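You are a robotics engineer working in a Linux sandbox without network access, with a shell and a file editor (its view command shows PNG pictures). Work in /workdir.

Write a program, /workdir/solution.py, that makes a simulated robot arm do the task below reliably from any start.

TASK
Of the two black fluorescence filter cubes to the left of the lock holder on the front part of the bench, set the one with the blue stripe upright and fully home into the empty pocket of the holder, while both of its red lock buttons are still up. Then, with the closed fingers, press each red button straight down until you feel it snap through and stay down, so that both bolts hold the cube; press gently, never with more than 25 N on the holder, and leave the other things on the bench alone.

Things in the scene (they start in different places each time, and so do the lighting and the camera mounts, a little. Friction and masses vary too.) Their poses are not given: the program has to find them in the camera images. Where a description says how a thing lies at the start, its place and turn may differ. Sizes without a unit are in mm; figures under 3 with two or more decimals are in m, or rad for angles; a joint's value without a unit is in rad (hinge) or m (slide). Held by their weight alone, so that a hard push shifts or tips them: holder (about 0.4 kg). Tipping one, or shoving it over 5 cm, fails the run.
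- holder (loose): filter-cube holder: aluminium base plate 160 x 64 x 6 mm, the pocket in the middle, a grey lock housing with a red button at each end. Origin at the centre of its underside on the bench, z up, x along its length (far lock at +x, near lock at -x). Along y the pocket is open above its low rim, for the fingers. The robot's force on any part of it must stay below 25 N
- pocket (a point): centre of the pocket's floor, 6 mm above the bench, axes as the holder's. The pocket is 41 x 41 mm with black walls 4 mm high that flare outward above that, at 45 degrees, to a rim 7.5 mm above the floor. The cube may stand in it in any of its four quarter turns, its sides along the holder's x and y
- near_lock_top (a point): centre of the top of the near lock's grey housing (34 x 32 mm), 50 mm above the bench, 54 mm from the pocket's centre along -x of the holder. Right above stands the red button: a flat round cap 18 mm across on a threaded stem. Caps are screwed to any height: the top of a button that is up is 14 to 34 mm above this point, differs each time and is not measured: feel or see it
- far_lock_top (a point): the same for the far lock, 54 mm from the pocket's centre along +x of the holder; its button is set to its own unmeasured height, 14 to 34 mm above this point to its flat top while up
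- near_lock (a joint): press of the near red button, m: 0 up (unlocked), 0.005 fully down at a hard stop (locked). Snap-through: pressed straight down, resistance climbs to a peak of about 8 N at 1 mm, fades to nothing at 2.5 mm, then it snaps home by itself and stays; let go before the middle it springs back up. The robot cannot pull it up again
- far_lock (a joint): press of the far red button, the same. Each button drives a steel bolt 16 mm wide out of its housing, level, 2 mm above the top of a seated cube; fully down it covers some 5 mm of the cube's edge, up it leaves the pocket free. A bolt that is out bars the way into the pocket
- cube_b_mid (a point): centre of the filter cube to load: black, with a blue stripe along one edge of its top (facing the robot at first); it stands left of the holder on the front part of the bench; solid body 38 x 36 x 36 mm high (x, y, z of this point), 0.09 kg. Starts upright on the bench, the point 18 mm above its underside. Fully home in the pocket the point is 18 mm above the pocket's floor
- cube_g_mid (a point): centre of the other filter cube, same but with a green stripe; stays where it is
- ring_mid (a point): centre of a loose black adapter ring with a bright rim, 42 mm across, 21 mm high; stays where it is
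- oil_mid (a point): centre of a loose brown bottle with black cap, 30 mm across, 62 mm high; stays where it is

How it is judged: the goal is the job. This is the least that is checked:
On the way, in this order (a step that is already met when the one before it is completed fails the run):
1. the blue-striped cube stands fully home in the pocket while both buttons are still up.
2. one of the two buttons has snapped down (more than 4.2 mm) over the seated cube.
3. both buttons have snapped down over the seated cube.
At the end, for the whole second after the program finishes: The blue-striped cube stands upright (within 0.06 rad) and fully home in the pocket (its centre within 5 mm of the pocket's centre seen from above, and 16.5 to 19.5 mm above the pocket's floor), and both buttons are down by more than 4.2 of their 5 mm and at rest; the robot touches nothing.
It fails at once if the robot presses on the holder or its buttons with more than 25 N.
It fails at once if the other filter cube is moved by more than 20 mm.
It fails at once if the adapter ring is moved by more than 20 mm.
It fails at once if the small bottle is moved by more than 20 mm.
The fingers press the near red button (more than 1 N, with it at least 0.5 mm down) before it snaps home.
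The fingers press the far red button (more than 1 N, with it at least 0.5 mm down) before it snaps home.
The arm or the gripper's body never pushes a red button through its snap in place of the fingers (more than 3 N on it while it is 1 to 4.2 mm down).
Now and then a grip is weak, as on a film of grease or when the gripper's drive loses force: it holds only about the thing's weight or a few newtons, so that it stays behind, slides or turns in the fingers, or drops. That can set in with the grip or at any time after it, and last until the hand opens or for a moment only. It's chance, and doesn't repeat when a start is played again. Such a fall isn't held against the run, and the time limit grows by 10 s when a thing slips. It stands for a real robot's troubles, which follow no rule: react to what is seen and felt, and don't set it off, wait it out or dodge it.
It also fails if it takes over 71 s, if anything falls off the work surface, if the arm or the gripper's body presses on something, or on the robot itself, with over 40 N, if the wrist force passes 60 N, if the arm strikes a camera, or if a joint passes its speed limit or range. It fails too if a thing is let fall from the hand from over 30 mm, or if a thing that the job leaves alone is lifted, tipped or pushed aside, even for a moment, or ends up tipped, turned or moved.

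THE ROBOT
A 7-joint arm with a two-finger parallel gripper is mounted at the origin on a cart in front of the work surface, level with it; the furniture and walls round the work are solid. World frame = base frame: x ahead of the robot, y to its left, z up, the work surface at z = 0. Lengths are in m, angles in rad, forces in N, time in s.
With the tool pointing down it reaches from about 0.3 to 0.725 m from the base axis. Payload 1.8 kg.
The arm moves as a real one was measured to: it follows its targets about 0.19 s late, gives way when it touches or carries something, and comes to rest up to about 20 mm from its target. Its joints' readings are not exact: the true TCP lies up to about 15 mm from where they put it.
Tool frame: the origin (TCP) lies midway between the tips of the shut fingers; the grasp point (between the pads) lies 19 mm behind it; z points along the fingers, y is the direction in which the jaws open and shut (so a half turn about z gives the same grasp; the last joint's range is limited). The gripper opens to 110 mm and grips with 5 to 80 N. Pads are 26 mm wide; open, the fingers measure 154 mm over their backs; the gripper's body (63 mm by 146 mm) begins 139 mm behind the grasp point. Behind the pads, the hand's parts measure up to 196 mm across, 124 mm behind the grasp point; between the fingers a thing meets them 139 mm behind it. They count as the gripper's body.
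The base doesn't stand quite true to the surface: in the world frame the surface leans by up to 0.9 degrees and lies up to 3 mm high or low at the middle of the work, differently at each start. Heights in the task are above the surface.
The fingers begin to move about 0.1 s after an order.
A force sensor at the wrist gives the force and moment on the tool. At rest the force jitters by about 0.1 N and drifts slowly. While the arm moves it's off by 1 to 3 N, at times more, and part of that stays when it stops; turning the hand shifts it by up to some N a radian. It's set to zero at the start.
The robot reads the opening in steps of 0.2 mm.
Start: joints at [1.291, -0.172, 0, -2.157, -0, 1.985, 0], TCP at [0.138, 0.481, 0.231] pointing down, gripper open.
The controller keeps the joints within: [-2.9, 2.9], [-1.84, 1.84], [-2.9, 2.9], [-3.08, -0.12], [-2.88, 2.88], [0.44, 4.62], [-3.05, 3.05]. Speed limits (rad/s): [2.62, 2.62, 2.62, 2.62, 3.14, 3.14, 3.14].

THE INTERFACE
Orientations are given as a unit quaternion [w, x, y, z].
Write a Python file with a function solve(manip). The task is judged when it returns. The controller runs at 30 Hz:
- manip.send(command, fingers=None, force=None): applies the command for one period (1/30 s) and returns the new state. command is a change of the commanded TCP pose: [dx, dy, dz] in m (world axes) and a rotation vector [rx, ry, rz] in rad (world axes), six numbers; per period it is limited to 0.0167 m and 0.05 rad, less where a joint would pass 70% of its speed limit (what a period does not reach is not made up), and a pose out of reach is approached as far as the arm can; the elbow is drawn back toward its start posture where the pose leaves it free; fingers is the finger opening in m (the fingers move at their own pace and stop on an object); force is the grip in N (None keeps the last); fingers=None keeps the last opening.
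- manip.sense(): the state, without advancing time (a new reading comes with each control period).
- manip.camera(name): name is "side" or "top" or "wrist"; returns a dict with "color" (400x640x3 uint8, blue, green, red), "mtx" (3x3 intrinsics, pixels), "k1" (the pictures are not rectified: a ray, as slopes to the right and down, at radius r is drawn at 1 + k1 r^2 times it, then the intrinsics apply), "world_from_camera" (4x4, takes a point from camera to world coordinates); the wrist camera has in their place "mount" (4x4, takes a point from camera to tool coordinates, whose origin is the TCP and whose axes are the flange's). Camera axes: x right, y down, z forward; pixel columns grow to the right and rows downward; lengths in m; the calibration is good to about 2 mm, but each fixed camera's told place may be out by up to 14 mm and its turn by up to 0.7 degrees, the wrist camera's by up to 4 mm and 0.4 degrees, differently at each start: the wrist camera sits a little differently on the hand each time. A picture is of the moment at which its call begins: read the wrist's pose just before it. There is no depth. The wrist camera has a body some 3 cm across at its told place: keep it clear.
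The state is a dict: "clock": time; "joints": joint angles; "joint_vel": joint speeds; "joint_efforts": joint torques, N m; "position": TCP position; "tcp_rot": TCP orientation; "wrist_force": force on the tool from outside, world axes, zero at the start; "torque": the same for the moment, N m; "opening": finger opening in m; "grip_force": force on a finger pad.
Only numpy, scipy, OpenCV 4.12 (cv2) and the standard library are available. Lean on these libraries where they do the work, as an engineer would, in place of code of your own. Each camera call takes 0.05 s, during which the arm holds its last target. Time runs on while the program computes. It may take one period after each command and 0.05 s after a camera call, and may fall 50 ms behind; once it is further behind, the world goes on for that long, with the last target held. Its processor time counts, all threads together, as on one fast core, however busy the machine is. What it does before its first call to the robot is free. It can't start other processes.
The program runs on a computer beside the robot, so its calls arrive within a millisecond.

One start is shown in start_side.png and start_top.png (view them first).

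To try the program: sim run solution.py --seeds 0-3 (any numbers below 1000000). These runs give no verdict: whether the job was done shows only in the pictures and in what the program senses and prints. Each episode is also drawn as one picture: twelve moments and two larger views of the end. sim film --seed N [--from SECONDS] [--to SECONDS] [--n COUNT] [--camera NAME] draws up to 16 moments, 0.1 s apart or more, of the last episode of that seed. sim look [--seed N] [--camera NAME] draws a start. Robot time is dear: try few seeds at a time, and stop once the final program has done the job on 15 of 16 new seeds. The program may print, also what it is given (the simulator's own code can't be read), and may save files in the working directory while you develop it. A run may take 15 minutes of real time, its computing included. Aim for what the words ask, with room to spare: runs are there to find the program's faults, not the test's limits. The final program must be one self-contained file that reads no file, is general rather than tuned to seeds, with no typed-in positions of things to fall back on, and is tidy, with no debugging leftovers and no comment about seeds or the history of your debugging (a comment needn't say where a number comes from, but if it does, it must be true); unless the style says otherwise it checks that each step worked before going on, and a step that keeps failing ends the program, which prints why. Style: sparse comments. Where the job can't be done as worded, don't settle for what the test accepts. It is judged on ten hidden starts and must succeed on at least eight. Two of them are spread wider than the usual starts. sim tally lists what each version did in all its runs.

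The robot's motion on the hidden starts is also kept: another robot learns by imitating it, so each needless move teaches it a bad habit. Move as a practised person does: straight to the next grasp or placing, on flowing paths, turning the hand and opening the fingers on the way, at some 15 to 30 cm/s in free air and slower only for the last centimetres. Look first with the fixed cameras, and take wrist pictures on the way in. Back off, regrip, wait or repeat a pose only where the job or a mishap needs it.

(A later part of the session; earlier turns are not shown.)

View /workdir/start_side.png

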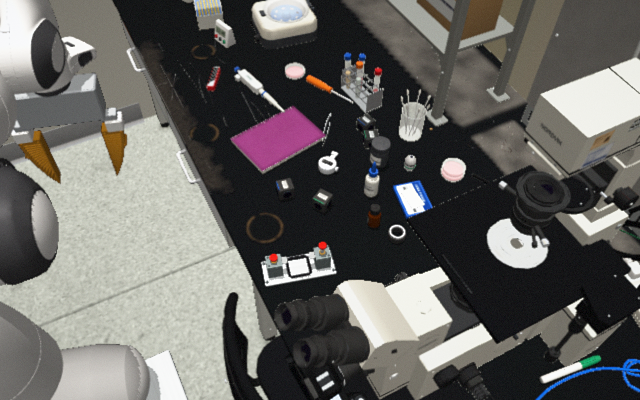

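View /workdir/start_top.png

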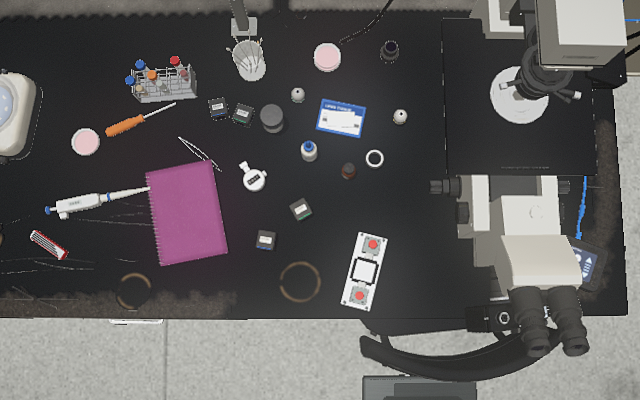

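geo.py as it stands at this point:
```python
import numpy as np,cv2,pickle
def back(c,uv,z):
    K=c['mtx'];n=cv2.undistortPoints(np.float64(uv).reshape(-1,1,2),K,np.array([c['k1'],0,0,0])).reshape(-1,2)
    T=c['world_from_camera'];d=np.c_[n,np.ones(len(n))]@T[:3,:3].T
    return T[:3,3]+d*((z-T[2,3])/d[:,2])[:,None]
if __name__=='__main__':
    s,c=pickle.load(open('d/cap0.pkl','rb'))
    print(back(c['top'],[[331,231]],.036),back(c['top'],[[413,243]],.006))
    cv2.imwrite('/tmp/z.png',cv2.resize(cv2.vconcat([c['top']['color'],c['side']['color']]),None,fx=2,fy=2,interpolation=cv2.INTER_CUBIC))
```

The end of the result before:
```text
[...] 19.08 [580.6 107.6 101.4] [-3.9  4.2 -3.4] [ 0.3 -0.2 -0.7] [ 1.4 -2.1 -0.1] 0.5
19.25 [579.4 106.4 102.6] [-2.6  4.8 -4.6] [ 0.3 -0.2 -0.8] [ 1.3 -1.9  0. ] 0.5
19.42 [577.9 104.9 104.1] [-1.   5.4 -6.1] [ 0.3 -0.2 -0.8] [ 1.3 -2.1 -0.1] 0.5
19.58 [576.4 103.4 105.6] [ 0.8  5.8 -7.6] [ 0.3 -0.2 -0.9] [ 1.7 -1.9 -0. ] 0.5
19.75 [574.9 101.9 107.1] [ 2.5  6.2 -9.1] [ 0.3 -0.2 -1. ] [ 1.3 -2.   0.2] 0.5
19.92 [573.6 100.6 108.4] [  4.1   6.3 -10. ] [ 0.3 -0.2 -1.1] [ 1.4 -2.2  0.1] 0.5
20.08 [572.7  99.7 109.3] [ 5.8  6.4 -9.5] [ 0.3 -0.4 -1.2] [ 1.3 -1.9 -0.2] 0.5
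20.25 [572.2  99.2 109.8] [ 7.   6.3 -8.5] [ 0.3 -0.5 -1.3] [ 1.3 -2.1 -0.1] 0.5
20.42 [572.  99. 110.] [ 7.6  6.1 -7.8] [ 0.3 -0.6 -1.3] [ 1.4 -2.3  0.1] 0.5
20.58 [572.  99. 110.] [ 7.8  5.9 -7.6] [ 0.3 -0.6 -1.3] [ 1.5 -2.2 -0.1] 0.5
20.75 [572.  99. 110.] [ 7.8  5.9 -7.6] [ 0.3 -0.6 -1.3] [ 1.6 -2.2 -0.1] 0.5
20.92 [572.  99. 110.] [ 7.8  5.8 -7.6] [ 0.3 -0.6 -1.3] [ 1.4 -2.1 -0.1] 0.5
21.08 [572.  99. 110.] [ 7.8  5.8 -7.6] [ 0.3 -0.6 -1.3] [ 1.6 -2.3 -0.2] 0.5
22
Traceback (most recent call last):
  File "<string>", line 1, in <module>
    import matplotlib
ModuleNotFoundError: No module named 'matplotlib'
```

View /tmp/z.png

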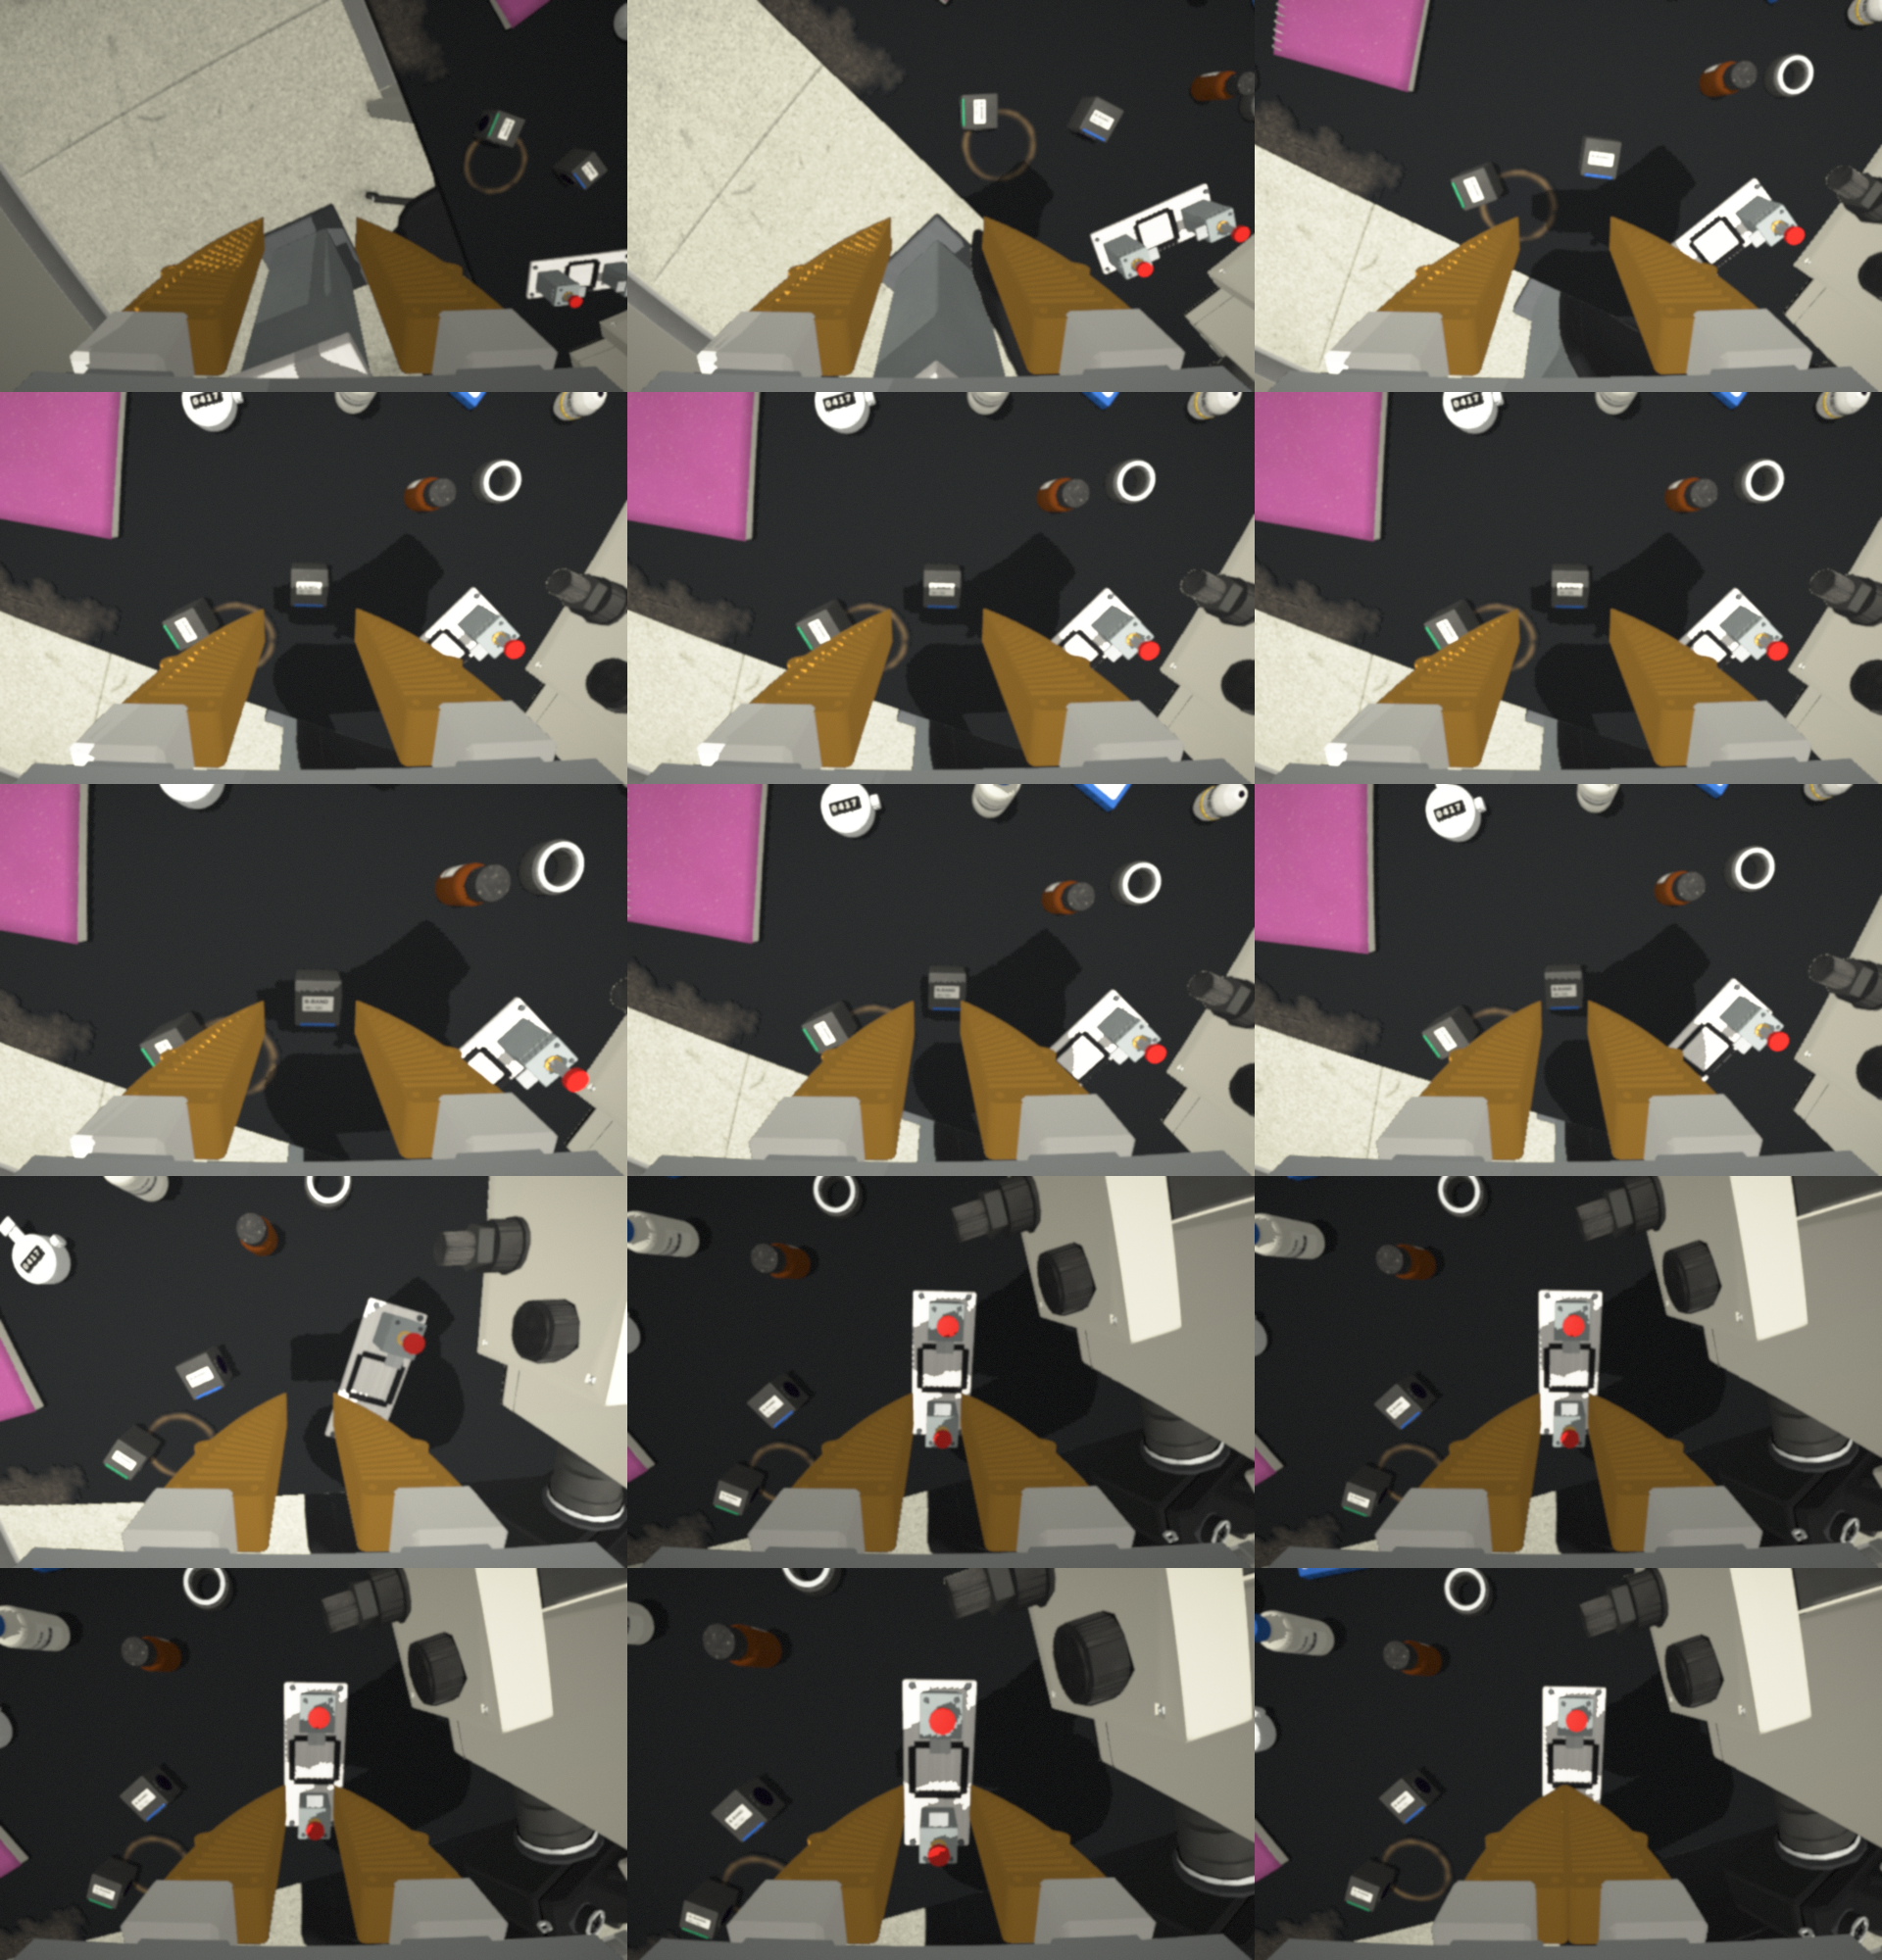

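```bash
cd /workdir; python3 -c "
import pickle,cv2,numpy as np
log,pics=pickle.load(open('d/ex1.pkl','rb'))
def cr(i,x,y,r=50,g=.55):
    a=pics[i][1]['color'][y-r:y+r,x-r:x+r]; a=((a/255)**g*255).astype('uint8')
    return cv2.resize(a,(600,600),interpolation=cv2.INTER_CUBIC)
cv2.imwrite('/tmp/z.png',cv2.vconcat([cv2.hconcat([cr(2,585,165),cr(3,480,120),cr(4,352,160)]),cv2.hconcat([cr(8,322,215),cr(11,210,200),cr(15,160,230)]),cv2.hconcat([cr(15,318,205,110,.8),cr(16,318,190,80,.8),cr(3,555,230,85,.8)])]))"
```

View /tmp/z.png

View /workdir/pics/film_2_0.png

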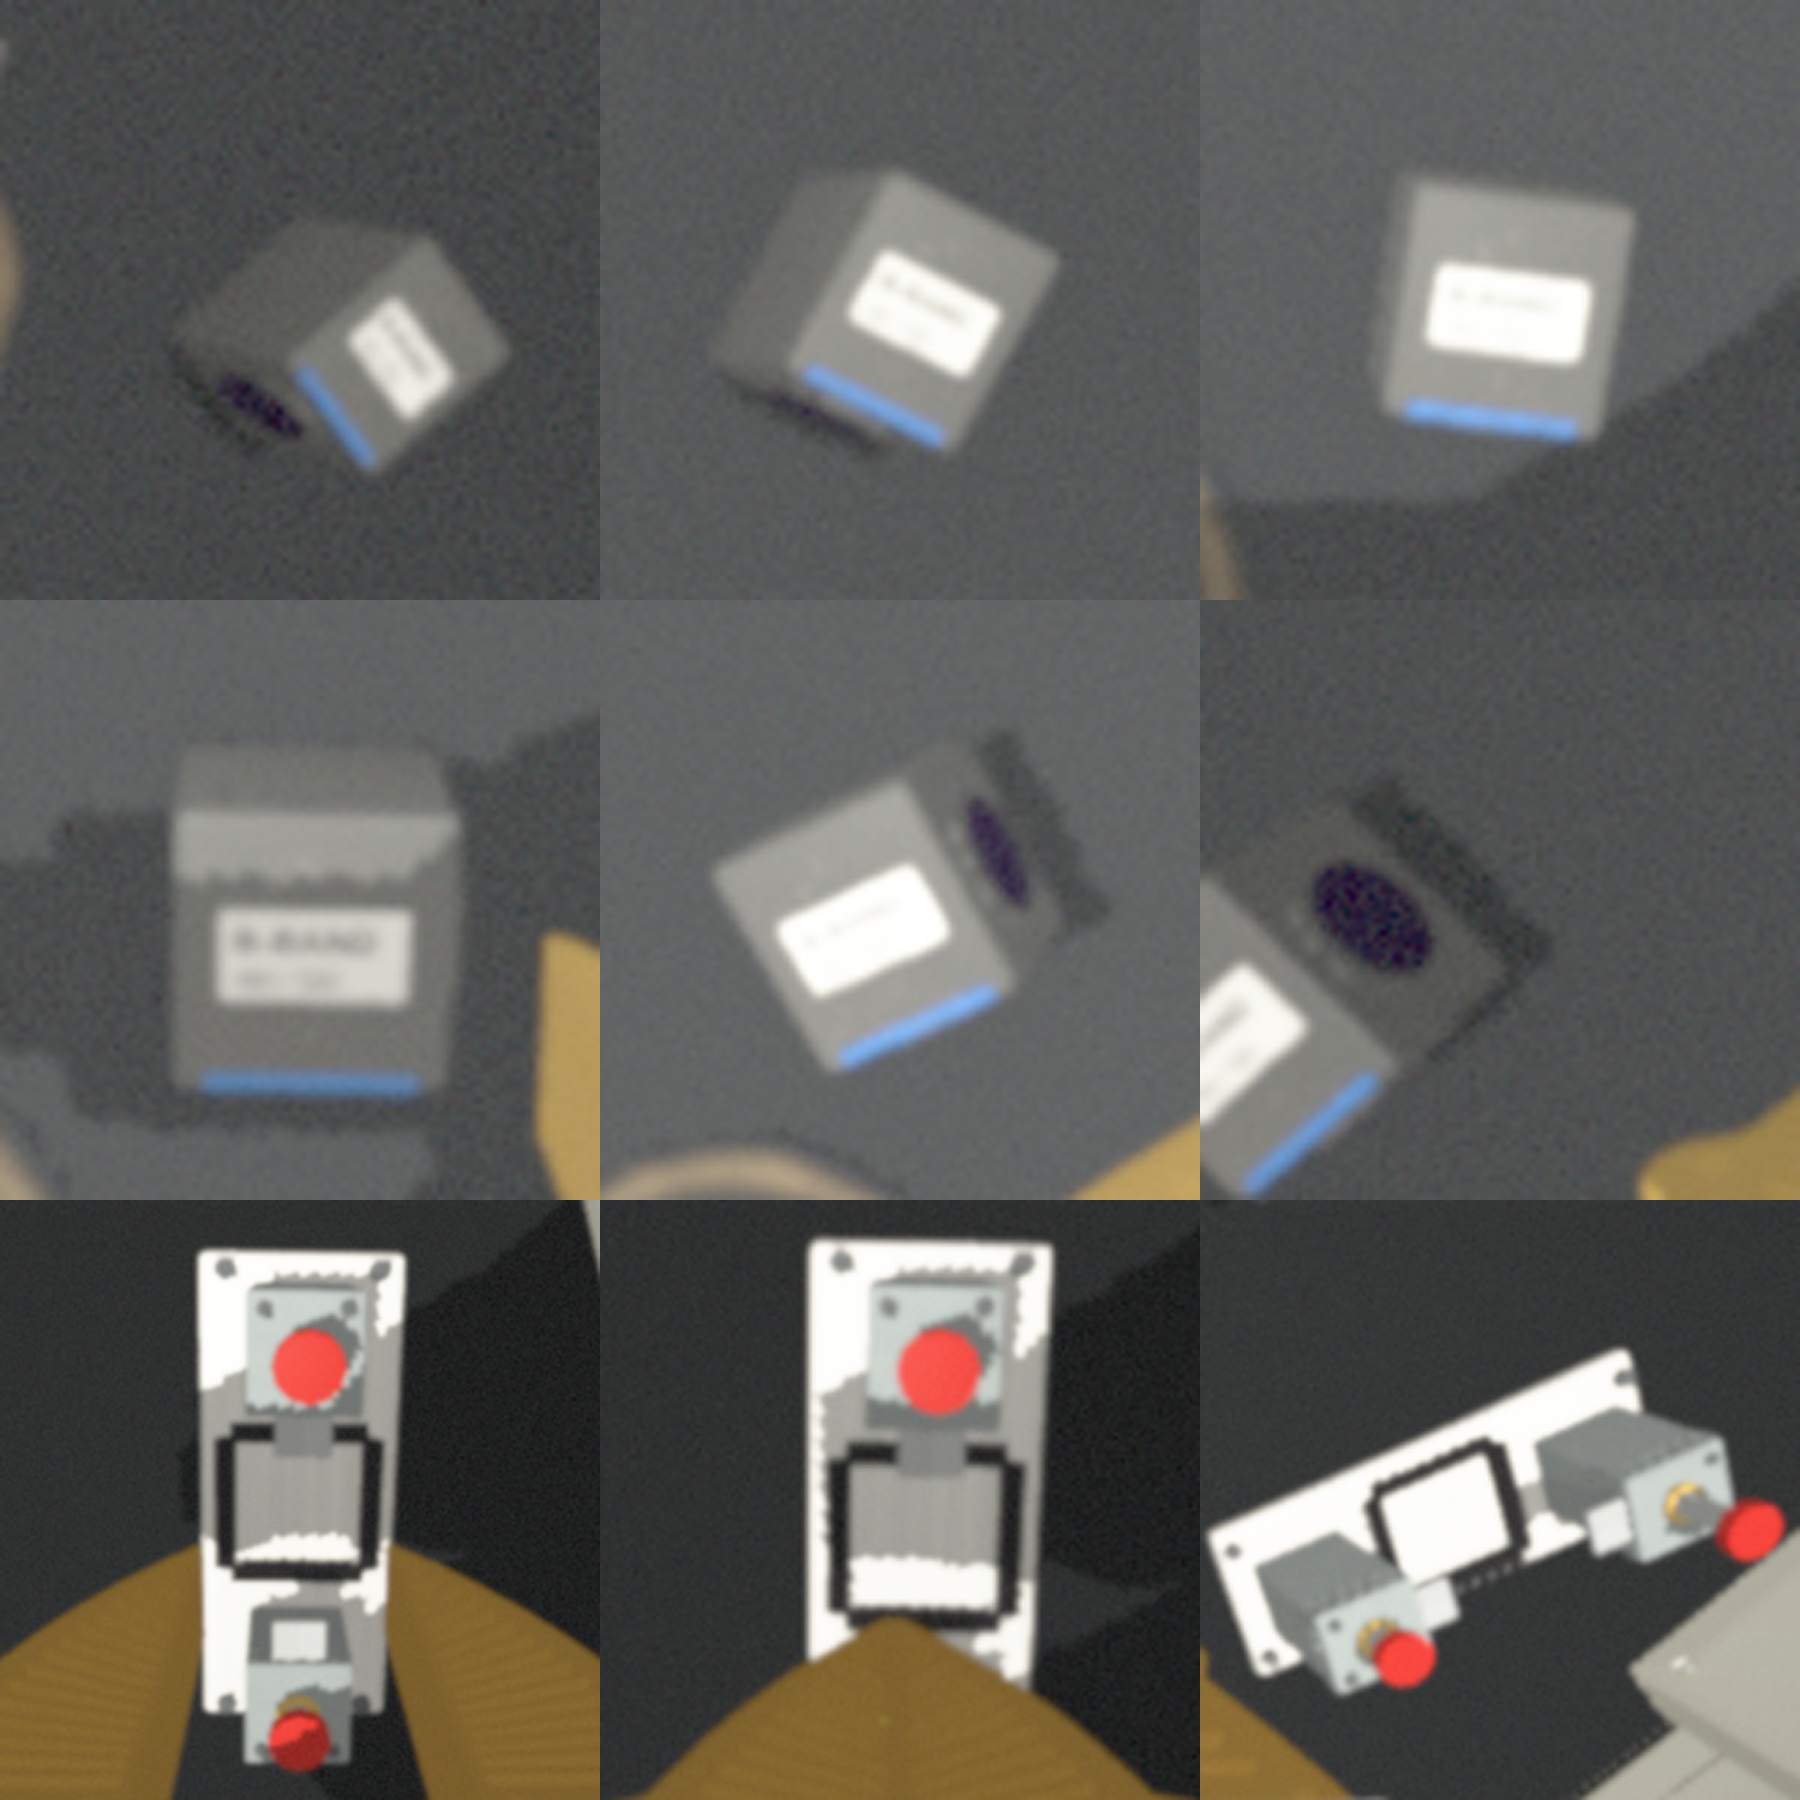

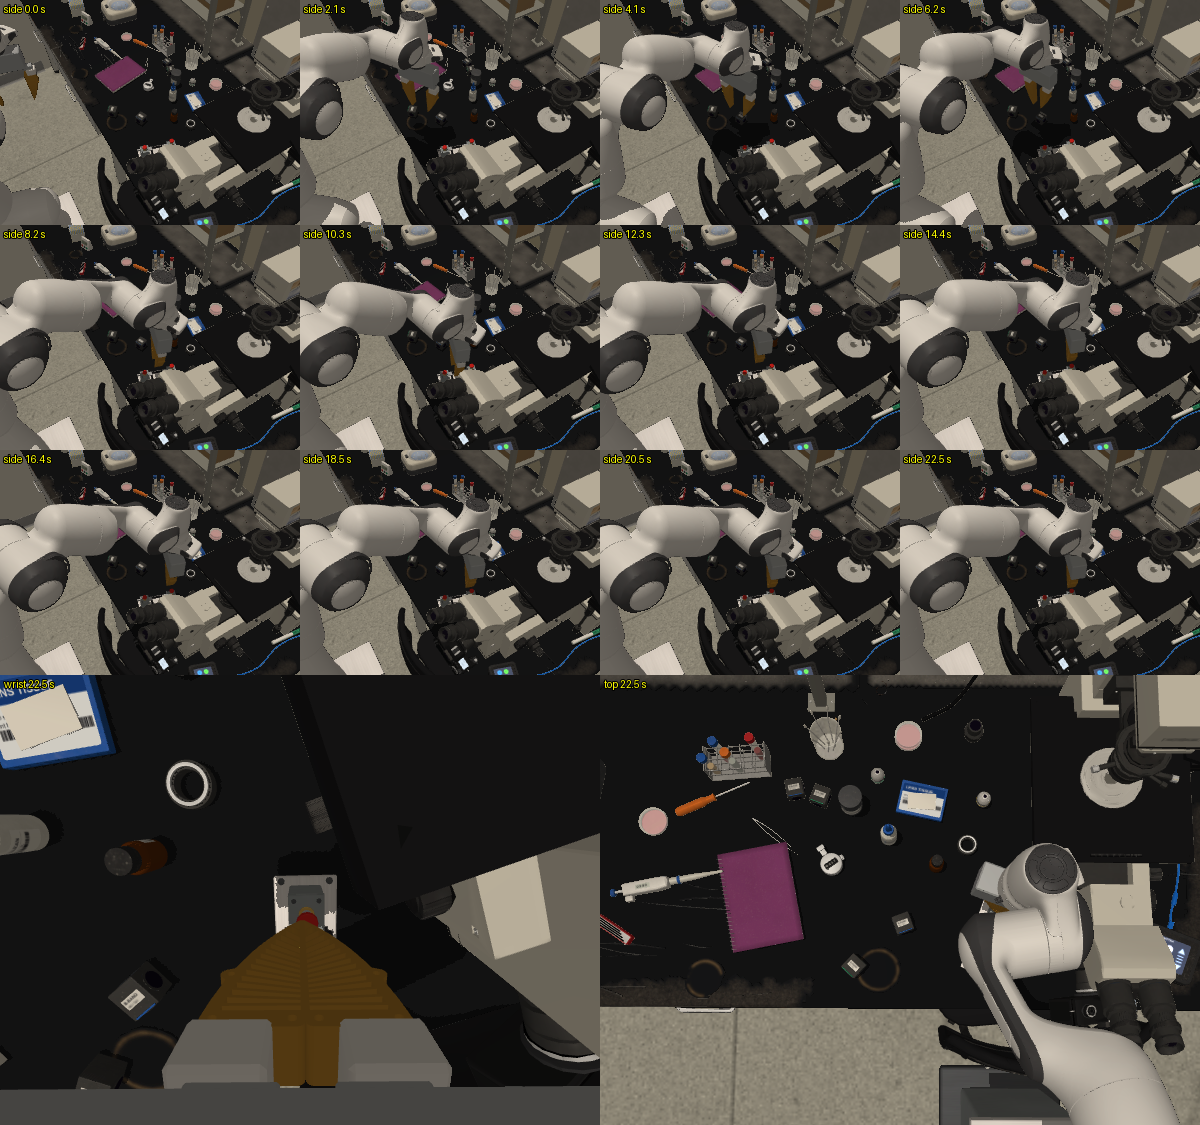

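```bash
cd /workdir; for s in $(seq 24 79); do p=$(sim look --seed $s --camera top | awk '{print $2}'); mv $p d/top_$s.png; done; cat > an2.py <<'E'
from geo import *
np.set_printoptions(precision=3,suppress=True,linewidth=200)
s,c=pickle.load(open('d/cap0.pkl','rb'))
def tri(a,b):
    A=np.zeros((3,3));B=np.zeros(3)
    for cc,uv in((c['top'],a),(c['side'],b)):
        o=cc['world_from_camera'][:3,3];d=back(cc,[uv],0)[0]-o;d/=np.linalg.norm(d);M=np.eye(3)-np.outer(d,d);A+=M;B+=M@o
    return np.linalg.solve(A,B)
print('stage corner',tri((457,172),(403.5,204)),'stage far',tri((453,14),(500,140)),'white disc',tri((531,92),(511,214)))
print('head',tri((510,233),(338,272)),tri((520,284),(362,329)), 'knob',tri((441,182),(396,256)),'body',tri((466,172),(436,245)))
print('bottle',tri((317,140),(364,154)),'spare cubes',back(c['top'],[[226,100]],.036))
o=[]
for sd in range(80):
    a=cv2.imread(f'd/top_{sd}.png').astype(int);m=((a[...,2]-a[...,:2].max(2)>70)).astype('uint8');m[:130]=0;m[:,:290]=0;m[:,470:]=0
    n,l,st,ce=cv2.connectedComponentsWithStats(m);k=np.argsort(-st[1:,4])[:2]+1
    p=back(c['top'],ce[k],.074);p=p[np.argsort(p[:,0])];d=p[1]-p[0]
    o.append([sd,*p.mean(0)[:2],np.degrees(np.arctan2(d[1],d[0])),np.linalg.norm(d),*p[1,:2]])
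o=np.array(o);print(o.min(0),o.max(0));print(o[np.argsort(o[:,6]-o[:,5]*.5)][:15])
im=[cv2.imread(f'd/top_{s}.png')[110:350,170:490] for s in range(24,72)]
cv2.imwrite('/tmp/z.png',cv2.vconcat([cv2.hconcat(im[i*6:i*6+6]) for i in range(8)]))
E
python3 an2.py
```

View /tmp/z.png

```text
stage corner [0.637 0.07  0.233] stage far [0.91  0.083 0.257] white disc [ 0.78  -0.066  0.255]
head [ 0.486 -0.007  0.251] [ 0.442 -0.068  0.152] knob [0.643 0.07  0.047] body [0.673 0.021 0.12 ]
bottle [0.73  0.331 0.08 ] spare cubes [[0.839 0.528 0.036]]
[  0.      0.461   0.074 -20.563   0.104   0.513   0.084] [79.     0.676  0.328 20.617  0.111  0.729  0.325]
[[ 47.      0.676   0.17  -14.688   0.111   0.729   0.156]
 [  9.      0.53    0.074   9.99    0.107   0.583   0.084]
 [  5.      0.662   0.161  -8.576   0.109   0.716   0.153]
 [ 18.      0.651   0.162 -16.678   0.107   0.702   0.147]
 [ 38.      0.519   0.082   5.109   0.109   0.573   0.087]
 [ 16.      0.607   0.139  -6.479   0.107   0.661   0.133]
 [ 36.      0.506   0.087  -2.526   0.106   0.558   0.085]
 [ 11.      0.609   0.157 -19.621   0.109   0.661   0.138]
 [ 43.      0.551   0.097  15.457   0.107   0.603   0.112]
 [ 62.      0.538   0.115  -8.971   0.108   0.592   0.107]
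 [  0.      0.527   0.123 -20.563   0.109   0.578   0.104]
 [ 35.      0.511   0.089  16.96    0.107   0.563   0.104]
 [  1.      0.59    0.128  18.378   0.108   0.641   0.145]
 [ 24.      0.663   0.184  -0.52    0.11    0.718   0.183]
 [  3.      0.533   0.117   5.001   0.106   0.586   0.121]]
```

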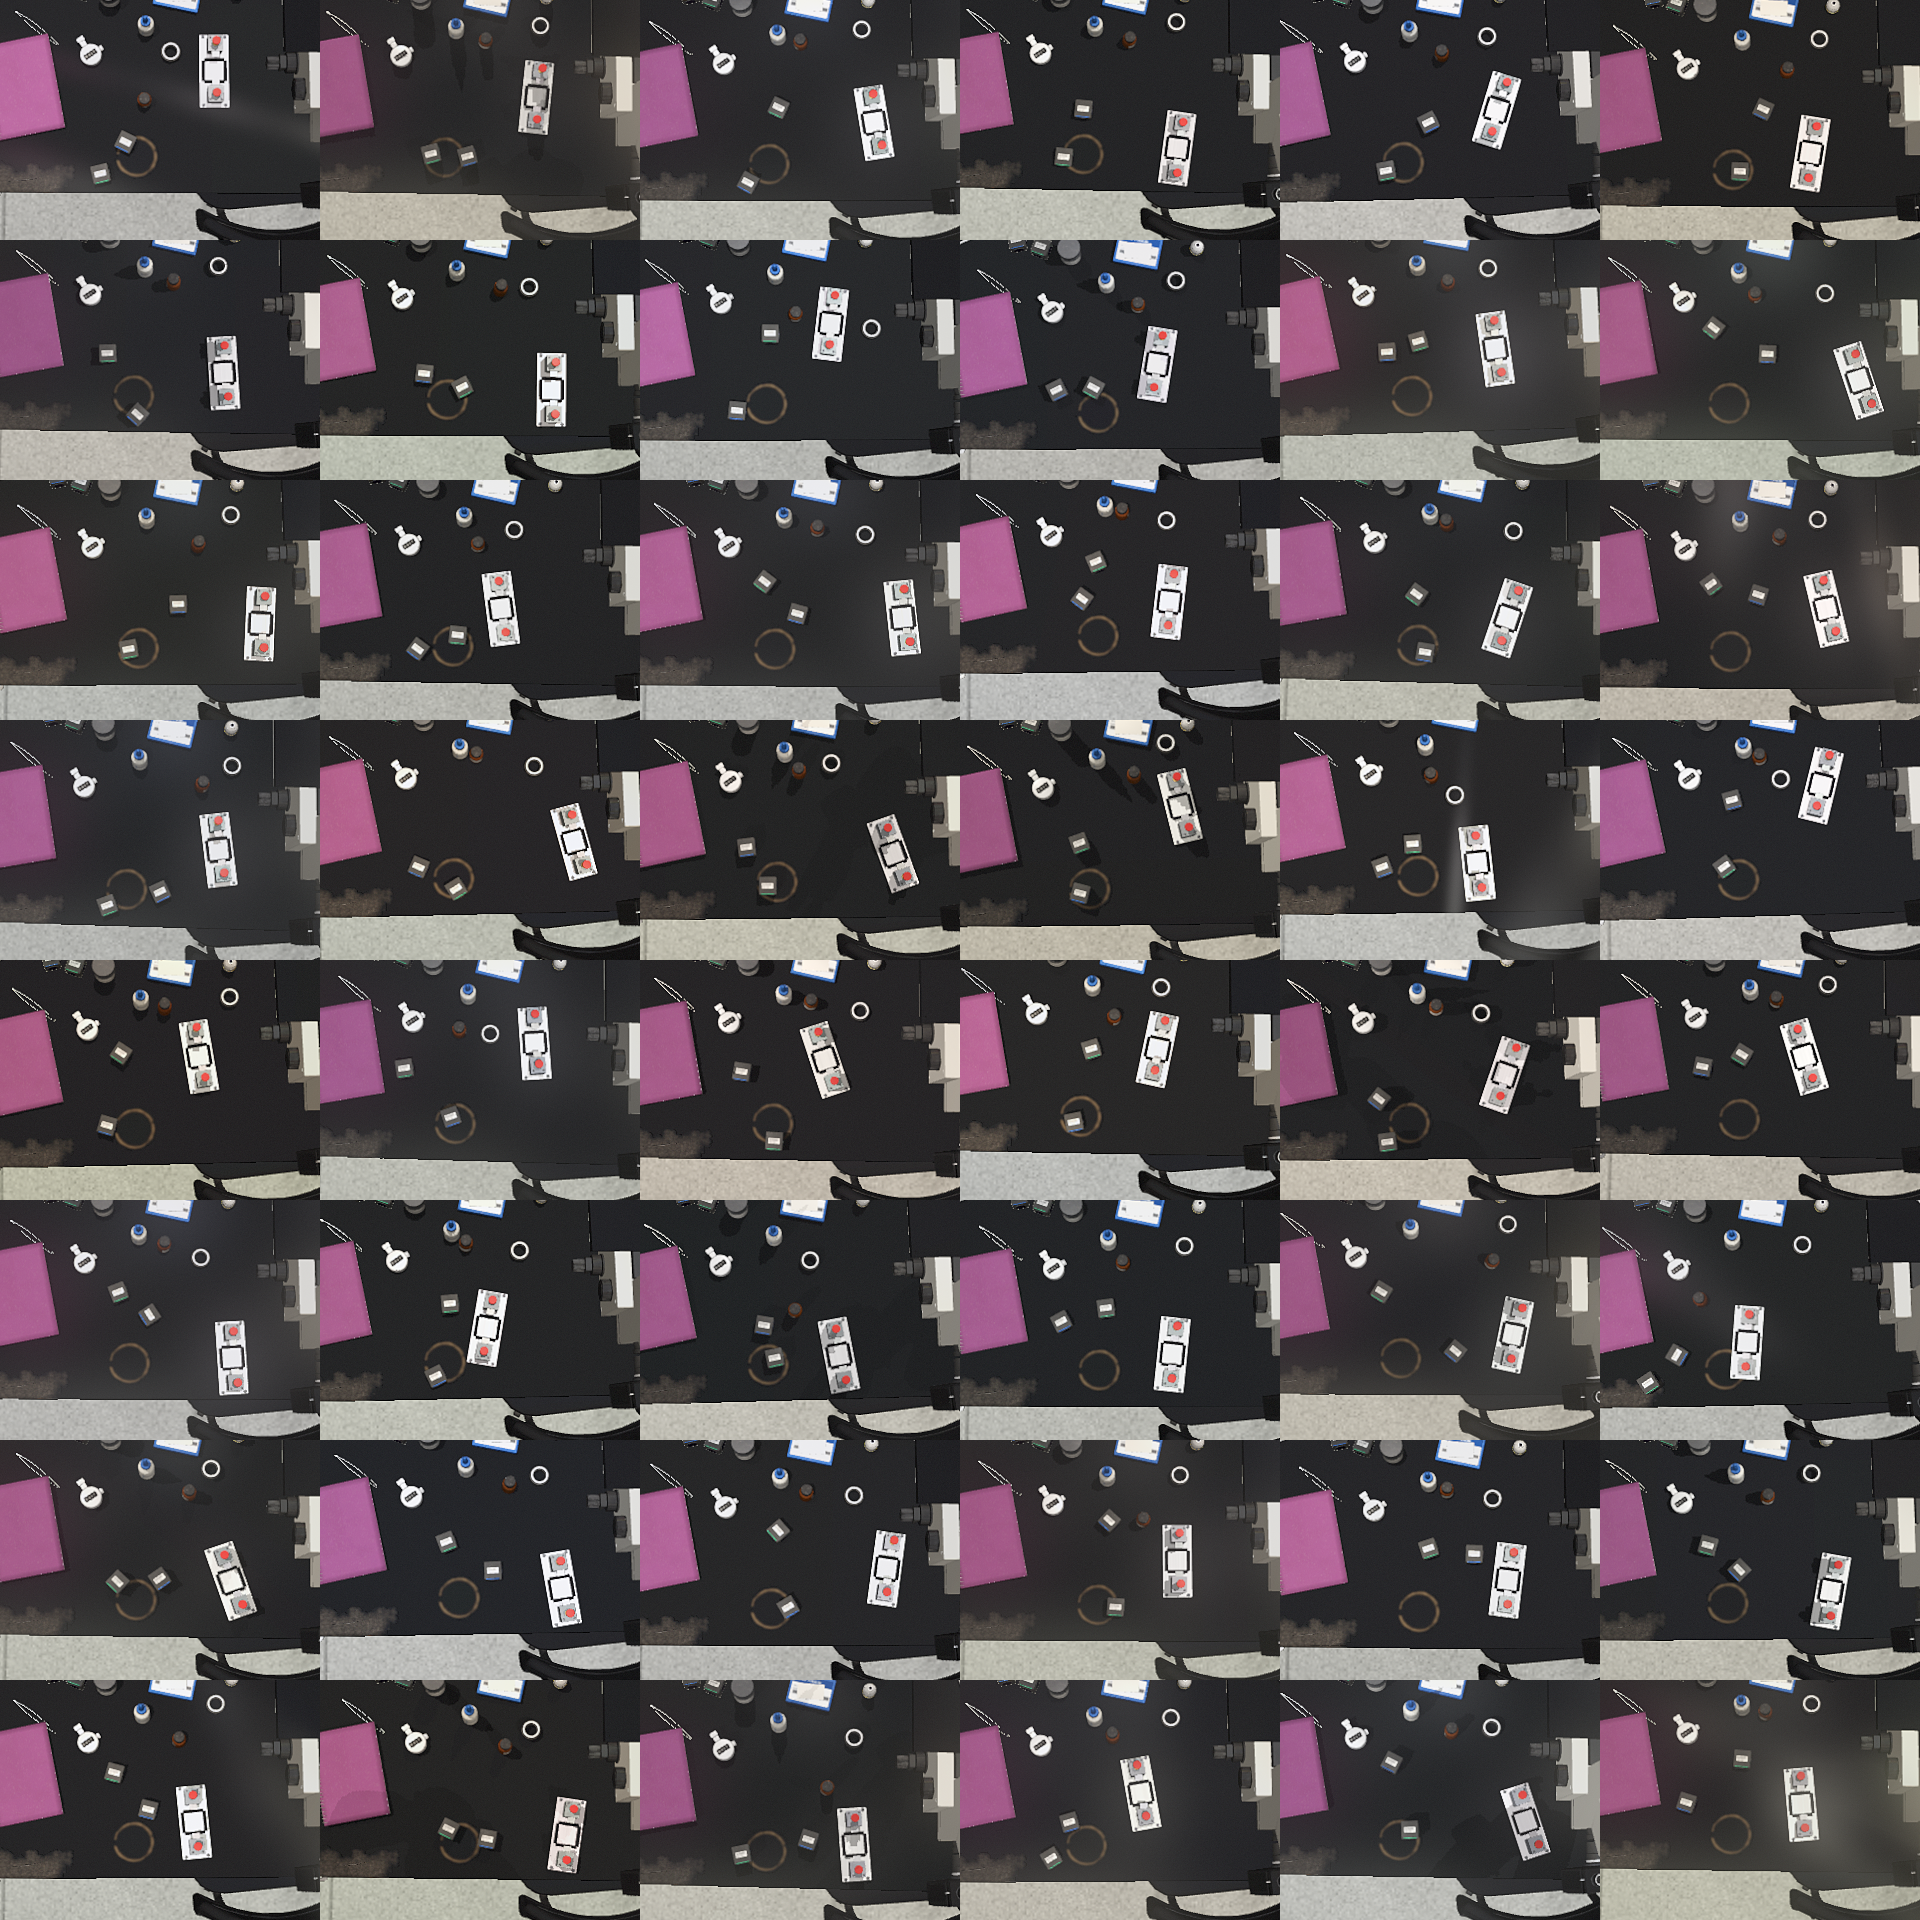

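```bash
cd /workdir; cat > an3.py <<'E'
from geo import *
np.set_printoptions(precision=3,suppress=True,linewidth=200)
s,c=pickle.load(open('d/cap0.pkl','rb'))
sift=cv2.SIFT_create();ref=cv2.imread('d/top_0.png');mk=np.zeros((400,640),'uint8');mk[20:320,:430]=255
k0,d0=sift.detectAndCompute(ref,mk);o=[];W=[]
for sd in range(80):
    a=cv2.imread(f'd/top_{sd}.png');k,d=sift.detectAndCompute(a,mk)
    mt=[m for m,n in cv2.BFMatcher().knnMatch(d,d0,2) if m.distance<.75*n.distance]
    H,_=cv2.estimateAffine2D(np.float32([k[m.queryIdx].pt for m in mt]),np.float32([k0[m.trainIdx].pt for m in mt]),ransacReprojThreshold=2)
    a=cv2.warpAffine(a,H,(640,400));W.append(a);a=a.astype(int)
    m=((a[...,2]-a[...,:2].max(2)>70)).astype('uint8');m[:130]=0;m[:,:290]=0;m[:,470:]=0
    n,l,st,ce=cv2.connectedComponentsWithStats(m);k=np.argsort(-st[1:,4])[:2]+1
    p=back(c['top'],ce[k],.074);p=p[np.argsort(p[:,0])];d=p[1]-p[0]
    o.append([sd,*p.mean(0)[:2],np.degrees(np.arctan2(d[1],d[0])),np.linalg.norm(p[1,:2]),*p[1,:2]])
o=np.array(o);print(o.min(0),o.max(0));print(o[np.argsort(o[:,6]-o[:,5]*.5)][:15])
z=np.median(W,0).astype('uint8');z=((z/255)**.6*255).astype('uint8');z=cv2.resize(z,None,fx=2.5,fy=2.5,interpolation=cv2.INTER_CUBIC)
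T=np.linalg.inv(c['top']['world_from_camera'])
for r in o:
    y=np.radians(r[3]);Rm=np.array([[np.cos(y),-np.sin(y)],[np.sin(y),np.cos(y)]])
    P=np.c_[np.array([[1,1],[1,-1],[-1,-1],[-1,1]])*[.0315,.073]@Rm.T+r[5:7],np.full(4,.245)]
    uv=cv2.projectPoints(P,cv2.Rodrigues(T[:3,:3])[0],T[:3,3],c['top']['mtx'],np.array([c['top']['k1'],0,0,0]))[0]
    cv2.polylines(z,[np.int32(uv*2.5)],True,(0,255,0),1)
cv2.imwrite('/tmp/z.png',z)
E
python3 an3.py
```

View /tmp/z.png

```text
[  0.      0.468   0.07  -20.563   0.535   0.521   0.078] [79.     0.655  0.3   19.36   0.722  0.71   0.296]
[[  5.      0.655   0.142  -9.707   0.722   0.71    0.133]
 [ 38.      0.521   0.073   5.081   0.581   0.576   0.078]
 [ 18.      0.641   0.154 -17.198   0.707   0.693   0.138]
 [ 11.      0.621   0.146 -19.053   0.685   0.673   0.128]
 [  9.      0.518   0.07   10.492   0.578   0.572   0.08 ]
 [ 62.      0.54    0.101  -9.731   0.601   0.594   0.092]
 [ 47.      0.653   0.164 -16.877   0.721   0.706   0.148]
 [ 16.      0.59    0.13   -6.965   0.656   0.644   0.123]
 [ 36.      0.505   0.084  -3.288   0.565   0.559   0.081]
 [ 35.      0.506   0.07   16.8     0.564   0.557   0.086]
 [ 72.      0.541   0.122 -17.068   0.602   0.593   0.106]
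 [ 43.      0.53    0.088  13.537   0.591   0.582   0.101]
 [  0.      0.527   0.123 -20.563   0.588   0.578   0.104]
 [ 45.      0.634   0.149  11.1     0.706   0.688   0.16 ]
 [ 70.      0.504   0.077  17.989   0.563   0.555   0.094]]
```

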